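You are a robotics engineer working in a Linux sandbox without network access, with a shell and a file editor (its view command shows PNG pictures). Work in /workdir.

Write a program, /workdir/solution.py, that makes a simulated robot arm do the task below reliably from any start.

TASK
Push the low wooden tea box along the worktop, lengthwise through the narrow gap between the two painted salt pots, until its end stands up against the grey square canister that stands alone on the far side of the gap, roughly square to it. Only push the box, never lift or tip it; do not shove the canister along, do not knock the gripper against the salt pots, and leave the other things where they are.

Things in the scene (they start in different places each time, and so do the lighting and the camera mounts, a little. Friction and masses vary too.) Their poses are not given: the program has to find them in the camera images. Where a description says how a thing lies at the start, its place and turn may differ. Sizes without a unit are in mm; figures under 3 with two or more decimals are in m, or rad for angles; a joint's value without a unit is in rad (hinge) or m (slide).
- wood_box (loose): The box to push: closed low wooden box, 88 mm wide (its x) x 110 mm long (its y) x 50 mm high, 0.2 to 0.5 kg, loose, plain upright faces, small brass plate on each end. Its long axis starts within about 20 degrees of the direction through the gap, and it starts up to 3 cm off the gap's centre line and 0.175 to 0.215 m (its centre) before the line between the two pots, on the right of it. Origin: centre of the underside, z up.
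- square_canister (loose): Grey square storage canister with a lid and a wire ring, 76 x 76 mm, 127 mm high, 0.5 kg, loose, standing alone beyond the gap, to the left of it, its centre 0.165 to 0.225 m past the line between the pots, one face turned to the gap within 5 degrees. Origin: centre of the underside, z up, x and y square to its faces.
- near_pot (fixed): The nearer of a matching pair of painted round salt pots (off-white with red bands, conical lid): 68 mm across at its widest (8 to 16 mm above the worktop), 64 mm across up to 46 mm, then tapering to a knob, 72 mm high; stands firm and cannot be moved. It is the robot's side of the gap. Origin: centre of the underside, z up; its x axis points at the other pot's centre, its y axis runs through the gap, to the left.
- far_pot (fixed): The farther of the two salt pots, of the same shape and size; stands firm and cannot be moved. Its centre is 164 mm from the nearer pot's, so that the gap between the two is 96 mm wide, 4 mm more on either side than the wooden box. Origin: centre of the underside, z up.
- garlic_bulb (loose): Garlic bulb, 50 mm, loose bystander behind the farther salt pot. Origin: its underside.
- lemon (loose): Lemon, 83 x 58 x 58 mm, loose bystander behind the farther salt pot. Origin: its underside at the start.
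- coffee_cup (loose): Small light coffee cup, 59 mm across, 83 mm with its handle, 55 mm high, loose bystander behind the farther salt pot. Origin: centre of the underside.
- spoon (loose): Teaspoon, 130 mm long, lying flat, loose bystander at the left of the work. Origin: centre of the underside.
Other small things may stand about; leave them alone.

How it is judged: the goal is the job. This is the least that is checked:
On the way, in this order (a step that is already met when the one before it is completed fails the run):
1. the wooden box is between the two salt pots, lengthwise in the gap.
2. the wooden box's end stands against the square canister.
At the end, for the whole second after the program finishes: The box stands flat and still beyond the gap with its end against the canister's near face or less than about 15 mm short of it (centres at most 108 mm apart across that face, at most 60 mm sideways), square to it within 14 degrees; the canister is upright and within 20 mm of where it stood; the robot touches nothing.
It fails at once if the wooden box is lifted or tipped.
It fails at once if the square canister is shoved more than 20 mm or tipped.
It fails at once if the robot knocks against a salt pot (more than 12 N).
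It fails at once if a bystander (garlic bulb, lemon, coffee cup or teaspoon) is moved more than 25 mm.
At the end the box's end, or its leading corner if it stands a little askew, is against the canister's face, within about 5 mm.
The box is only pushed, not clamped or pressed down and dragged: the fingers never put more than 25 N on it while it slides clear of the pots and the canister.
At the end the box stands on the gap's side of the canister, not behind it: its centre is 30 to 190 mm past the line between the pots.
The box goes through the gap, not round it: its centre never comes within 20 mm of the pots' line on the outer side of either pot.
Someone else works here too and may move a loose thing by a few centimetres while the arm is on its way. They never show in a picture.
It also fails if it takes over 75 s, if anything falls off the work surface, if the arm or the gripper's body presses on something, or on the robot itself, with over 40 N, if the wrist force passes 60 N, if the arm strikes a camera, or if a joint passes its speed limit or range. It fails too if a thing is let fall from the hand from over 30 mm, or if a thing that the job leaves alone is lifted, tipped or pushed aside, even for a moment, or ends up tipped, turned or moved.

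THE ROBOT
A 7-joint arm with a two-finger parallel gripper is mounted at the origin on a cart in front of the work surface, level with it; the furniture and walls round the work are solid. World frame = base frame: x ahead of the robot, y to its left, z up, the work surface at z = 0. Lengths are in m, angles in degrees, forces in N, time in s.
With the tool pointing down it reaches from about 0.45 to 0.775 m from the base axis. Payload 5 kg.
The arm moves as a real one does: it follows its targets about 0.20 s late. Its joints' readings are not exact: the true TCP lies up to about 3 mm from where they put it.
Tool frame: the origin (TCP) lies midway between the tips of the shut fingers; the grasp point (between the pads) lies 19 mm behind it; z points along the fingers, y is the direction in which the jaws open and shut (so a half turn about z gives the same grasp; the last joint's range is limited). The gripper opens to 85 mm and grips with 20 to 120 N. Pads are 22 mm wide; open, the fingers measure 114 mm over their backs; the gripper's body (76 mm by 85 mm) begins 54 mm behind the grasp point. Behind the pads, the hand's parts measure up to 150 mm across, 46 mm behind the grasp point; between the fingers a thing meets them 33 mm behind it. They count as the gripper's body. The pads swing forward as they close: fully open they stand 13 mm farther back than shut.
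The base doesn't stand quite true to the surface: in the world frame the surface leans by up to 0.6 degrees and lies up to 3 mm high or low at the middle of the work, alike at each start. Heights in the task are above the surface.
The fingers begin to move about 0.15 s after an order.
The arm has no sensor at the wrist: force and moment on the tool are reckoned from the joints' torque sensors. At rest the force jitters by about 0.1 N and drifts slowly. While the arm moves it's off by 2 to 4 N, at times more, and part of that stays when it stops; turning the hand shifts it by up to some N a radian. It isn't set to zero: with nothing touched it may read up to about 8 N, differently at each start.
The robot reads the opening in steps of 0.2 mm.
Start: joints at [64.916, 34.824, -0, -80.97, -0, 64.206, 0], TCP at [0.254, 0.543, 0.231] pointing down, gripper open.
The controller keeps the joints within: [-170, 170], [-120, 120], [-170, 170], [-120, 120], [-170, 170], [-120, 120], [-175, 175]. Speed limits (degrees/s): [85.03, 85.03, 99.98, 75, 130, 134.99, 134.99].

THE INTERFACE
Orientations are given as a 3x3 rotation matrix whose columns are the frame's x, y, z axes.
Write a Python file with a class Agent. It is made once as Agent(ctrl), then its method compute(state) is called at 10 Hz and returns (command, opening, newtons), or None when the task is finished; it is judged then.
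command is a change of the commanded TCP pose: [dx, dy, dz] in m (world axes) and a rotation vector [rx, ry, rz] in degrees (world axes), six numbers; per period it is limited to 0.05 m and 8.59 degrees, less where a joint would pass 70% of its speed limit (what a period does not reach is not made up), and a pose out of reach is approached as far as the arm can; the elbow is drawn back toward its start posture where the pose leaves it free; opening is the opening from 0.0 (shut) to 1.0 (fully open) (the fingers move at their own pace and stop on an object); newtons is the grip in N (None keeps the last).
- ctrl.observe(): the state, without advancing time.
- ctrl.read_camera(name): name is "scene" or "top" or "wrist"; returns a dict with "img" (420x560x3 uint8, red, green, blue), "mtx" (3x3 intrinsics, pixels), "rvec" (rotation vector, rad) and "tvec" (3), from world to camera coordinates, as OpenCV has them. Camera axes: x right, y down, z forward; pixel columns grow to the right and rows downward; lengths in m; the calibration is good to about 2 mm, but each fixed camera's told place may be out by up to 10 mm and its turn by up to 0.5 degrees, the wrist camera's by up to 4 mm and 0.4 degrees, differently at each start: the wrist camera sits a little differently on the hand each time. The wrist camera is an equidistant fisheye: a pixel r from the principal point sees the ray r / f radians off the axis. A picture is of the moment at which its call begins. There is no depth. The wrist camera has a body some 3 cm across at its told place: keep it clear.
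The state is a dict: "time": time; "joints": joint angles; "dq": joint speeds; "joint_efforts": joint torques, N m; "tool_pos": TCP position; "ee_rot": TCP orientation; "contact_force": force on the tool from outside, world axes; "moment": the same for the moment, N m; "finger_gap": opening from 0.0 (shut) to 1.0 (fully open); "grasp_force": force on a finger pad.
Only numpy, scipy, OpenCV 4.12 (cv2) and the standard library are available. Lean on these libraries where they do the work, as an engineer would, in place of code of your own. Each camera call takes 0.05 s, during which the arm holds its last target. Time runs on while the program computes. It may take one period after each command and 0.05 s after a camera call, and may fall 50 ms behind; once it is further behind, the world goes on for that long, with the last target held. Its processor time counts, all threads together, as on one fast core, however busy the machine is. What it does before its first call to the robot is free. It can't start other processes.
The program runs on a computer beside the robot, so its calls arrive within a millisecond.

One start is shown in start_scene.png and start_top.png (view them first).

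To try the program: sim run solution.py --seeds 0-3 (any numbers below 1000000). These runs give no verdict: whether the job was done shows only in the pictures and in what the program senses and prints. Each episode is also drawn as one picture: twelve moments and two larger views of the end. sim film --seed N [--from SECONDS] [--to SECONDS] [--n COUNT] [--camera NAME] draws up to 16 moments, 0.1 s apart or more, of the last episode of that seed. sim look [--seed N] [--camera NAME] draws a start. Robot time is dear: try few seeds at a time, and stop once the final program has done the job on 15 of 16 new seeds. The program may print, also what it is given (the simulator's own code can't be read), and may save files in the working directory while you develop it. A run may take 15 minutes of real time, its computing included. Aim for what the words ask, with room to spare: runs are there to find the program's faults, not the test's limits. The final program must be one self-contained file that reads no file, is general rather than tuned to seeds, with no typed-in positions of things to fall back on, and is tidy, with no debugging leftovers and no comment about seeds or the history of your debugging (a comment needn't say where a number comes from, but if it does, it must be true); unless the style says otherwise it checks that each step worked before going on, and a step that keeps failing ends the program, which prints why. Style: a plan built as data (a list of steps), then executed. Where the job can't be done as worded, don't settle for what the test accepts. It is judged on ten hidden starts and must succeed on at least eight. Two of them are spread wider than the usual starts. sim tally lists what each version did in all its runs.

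View /workdir/start_scene.png

View /workdir/start_top.png

```bash
cd /workdir; ls -la; sim --help; sim run --help; sim look --help; sim film --help; nproc; python3 -V
```

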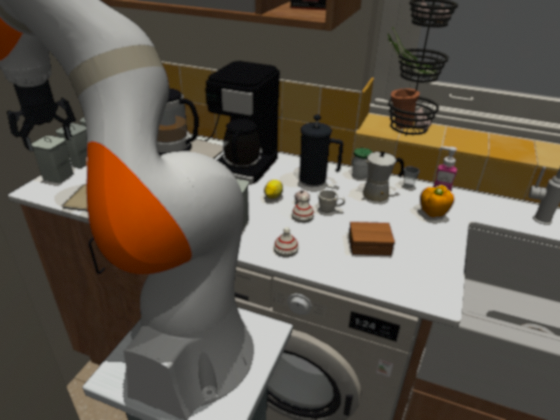

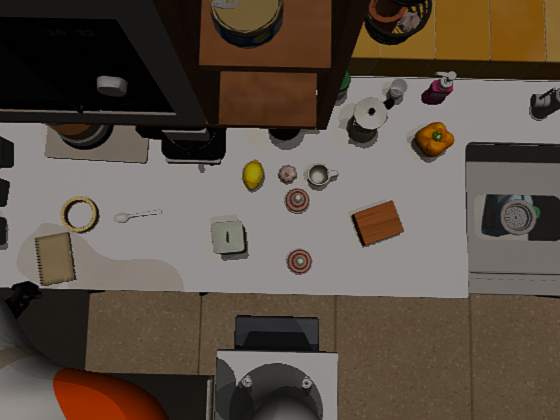

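```text
total 568
drwxr-xr-x  3 agent agent   4096 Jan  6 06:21 .
drwxr-xr-x 23 root  root    4096 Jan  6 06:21 ..
drwxr-xr-x  2 agent agent   4096 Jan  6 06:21 pics
-rw-r--r--  1 agent agent 277456 Jan  1  1970 start_scene.png
-rw-r--r--  1 agent agent 288836 Jan  1  1970 start_top.png
usage: sim [-h] {run,look,film,tally} ...

positional arguments:
  {run,look,film,tally}

options:
  -h, --help            show this help message and exit
usage: sim run [-h] [--seeds SEEDS] [--film] program

positional arguments:
  program

options:
  -h, --help     show this help message and exit
  --seeds SEEDS
  --film
usage: sim look [-h] [--seed SEED] [--camera CAMERA]

options:
  -h, --help       show this help message and exit
  --seed SEED
  --camera CAMERA
usage: sim film [-h] [--seed SEED] [--from START] [--to STOP] [--n N]
                [--camera CAMERA]

options:
  -h, --help       show this help message and exit
  --seed SEED
  --from START
  --to STOP
  --n N
  --camera CAMERA
4
Python 3.13.15
```

```bash
cd /workdir; for s in 1 2 3 4 5 6; do sim look --seed $s --camera top; done; sim look --seed 1 --camera wrist; ls pics; sim tally
cat > probe0.py <<'E'
import numpy as np, pickle
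np.set_printoptions(precision=4,suppress=True)
class Agent:
    def __init__(s,c): s.c=c
    def compute(s,st):
        print(st)
        d={n:s.c.read_camera(n) for n in ("scene","top","wrist")}
        import cv2
        for n,v in d.items():
            R=cv2.Rodrigues(np.array(v['rvec'],float))[0]
            print(n,v.keys(),v['mtx'],R.T,-R.T@np.ravel(v['tvec']))
        return None
E
sim run probe0.py --seeds 0
```

```text
picture: /workdir/pics/look_1.png
picture: /workdir/pics/look_2.png
picture: /workdir/pics/look_3.png
picture: /workdir/pics/look_4.png
picture: /workdir/pics/look_5.png
picture: /workdir/pics/look_6.png
picture: /workdir/pics/look_7.png
look_1.png
look_2.png
look_3.png
look_4.png
look_5.png
look_6.png
look_7.png
no runs yet
seed 0: ran (1.45 s)
  peaks (forces smoothed over 0.04 s; joint_speed as a share of its limit): {'wrist_N': 0.02, 'joint_speed': 0.0}
  printed:
    {'time': 0.0, 'joints': array([ 64.9159,  34.8243,   0.0004, -80.9703,  -0.    ,  64.2052,
             0.0003]), 'dq': array([-0.0534, -0.0336, -0.0307, -0.0201,  0.0131,  0.0427,  0.008 ]), 'joint_efforts': array([  0.827 , -59.7064,   0.2139,  23.8357,  -0.3903,   0.6217,
            -0.0875]), 'tool_pos': array([0.2544, 0.5434, 0.2313]), 'ee_rot': array([[ 0.4239,  0.9057, -0.    ],
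           [ 0.9057, -0.4239,  0.    ],
           [ 0.    , -0.    , -1.    ]]), 'contact_force': array([ 1.5802,  1.624 , -2.6301]), 'moment': array([ 0.1942, -0.3658, -0.1107]), 'grasp_force': 0.0, 'finger_gap': 1.0011475409836064}
    scene dict_keys(['img', 'mtx', 'rvec', 'tvec']) [[451.5876   0.     280.8987]
     [  0.     451.5876 213.801 ]
     [  0.       0.       1.    ]] [[ 0.3214 -0.5425  0.7762]
     [-0.9465 -0.1582  0.2813]
     [-0.0299 -0.825  -0.5643]] [-0.502  -0.3784  0.7615]
    top dict_keys(['img', 'mtx', 'rvec', 'tvec']) [[495.7952   0.     276.6853]
     [  0.     495.7952 213.503 ]
     [  0.       0.       1.    ]] [[-0.0002 -0.9904  0.138 ]
     [-1.      0.0002  0.0001]
     [-0.0001 -0.138  -0.9904]] [0.3504 0.0196 1.3374]
    wrist dict_keys(['img', 'mtx', 'rvec', 'tvec']) [[325.1923   0.     275.6729]
     [  0.     325.1923 207.3082]
     [  0.       0.       1.    ]] [[ 0.9054 -0.4067 -0.1218]
     [-0.4245 -0.8675 -0.2592]
     [-0.0002  0.2864 -0.9581]] [0.2836 0.6115 0.3739]
1 run
```

```bash
cd /workdir; python3 -c "
import cv2,numpy as np
ims=[cv2.imread(f'pics/look_{i}.png') for i in range(1,8)]
print([i.shape for i in ims])
cv2.imwrite('m.png',np.vstack([np.hstack(ims[0:3]),np.hstack(ims[3:6])]))"
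```

View /workdir/m.png

View /workdir/pics/look_7.png

```text
[(420, 560, 3), (420, 560, 3), (420, 560, 3), (420, 560, 3), (420, 560, 3), (420, 560, 3), (420, 560, 3)]
```

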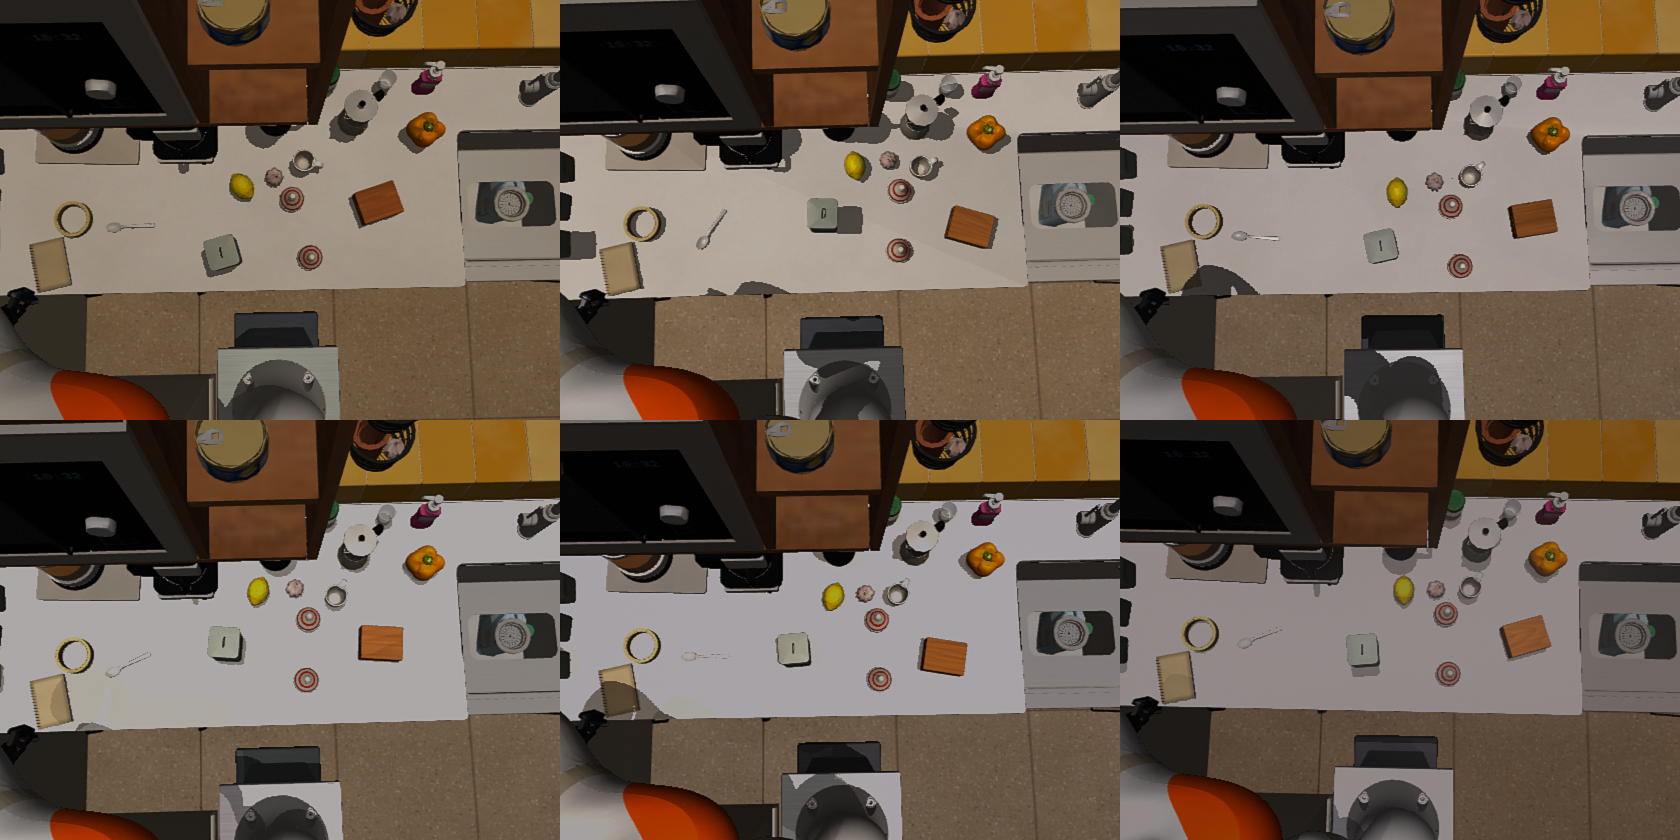

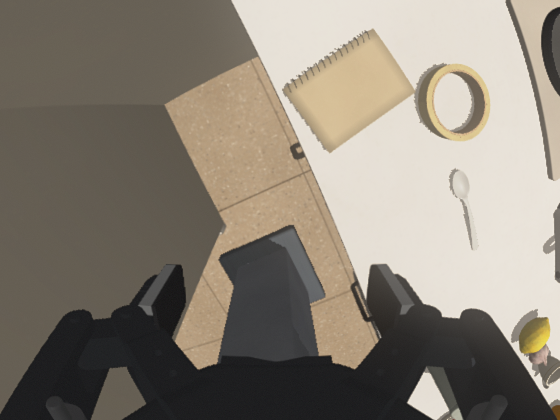

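```bash
cd /workdir; python3 -c "
import cv2,numpy as np
a=cv2.imread('start_scene.png')[0:140,100:460];b=cv2.imread('start_top.png')[0:300,120:480]
g=lambda x:cv2.resize((255*(x/255.)**.6).astype('u1'),None,fx=3,fy=3,interpolation=cv2.INTER_CUBIC)
cv2.imwrite('m.png',np.vstack([g(a),g(b)]))"
```

View /workdir/m.png

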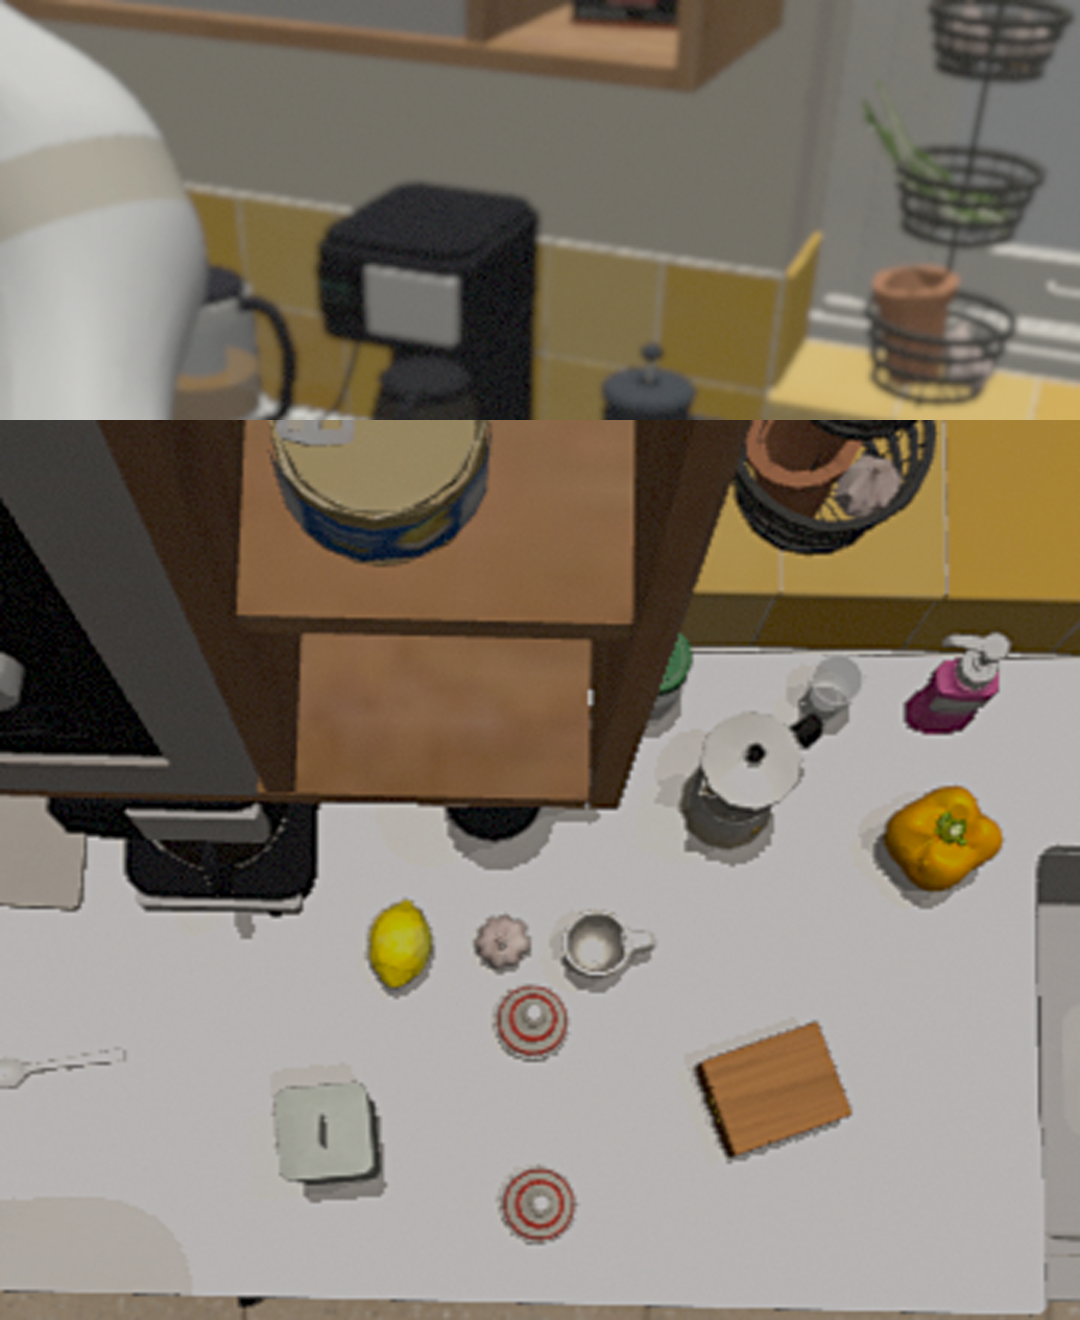

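```bash
cd /workdir; python3 -c "
import numpy as np
Rs=np.array([[ 0.3214,-0.5425,0.7762],[-0.9465,-0.1582,0.2813],[-0.0299,-0.825,-0.5643]]);cs=np.array([-0.502,-0.3784,0.7615])
Rt=np.array([[-0.0002,-0.9904,0.138],[-1,0.0002,0.0001],[-0.0001,-0.138,-0.9904]]);ct=np.array([0.3504,0.0196,1.3374])
def tri(a,b):
  d1=Rs@[(a[0]-280.9)/451.6,(a[1]-213.8)/451.6,1];d2=Rt@[(b[0]-276.7)/495.8,(b[1]-213.5)/495.8,1]
  t=np.linalg.lstsq(np.c_[d1,-d2],ct-cs,rcond=None)[0];print(cs+t[0]*d1,ct+t[1]*d2)
tri((331,30),(326.7,128.7));tri((381,155),(371,111));tri((438,190),(437,136));tri((286,230),(300,261));tri((371,230),(378,223))
"
```

```text
[ 0.63004474 -0.11455086  0.50734068] [ 0.6171495  -0.06786126  0.49837394]
[ 0.79719318 -0.24806616  0.10557564] [ 0.79160993 -0.225185    0.09906339]
[ 0.74815267 -0.43244556  0.03696215] [ 0.74522485 -0.41635891  0.0307104 ]
[ 0.41335709 -0.05946132  0.04614337] [ 0.40591051 -0.04076548  0.04495033]
[ 0.5140985  -0.27097253  0.01896764] [ 0.50889689 -0.25243274  0.01453193]
```

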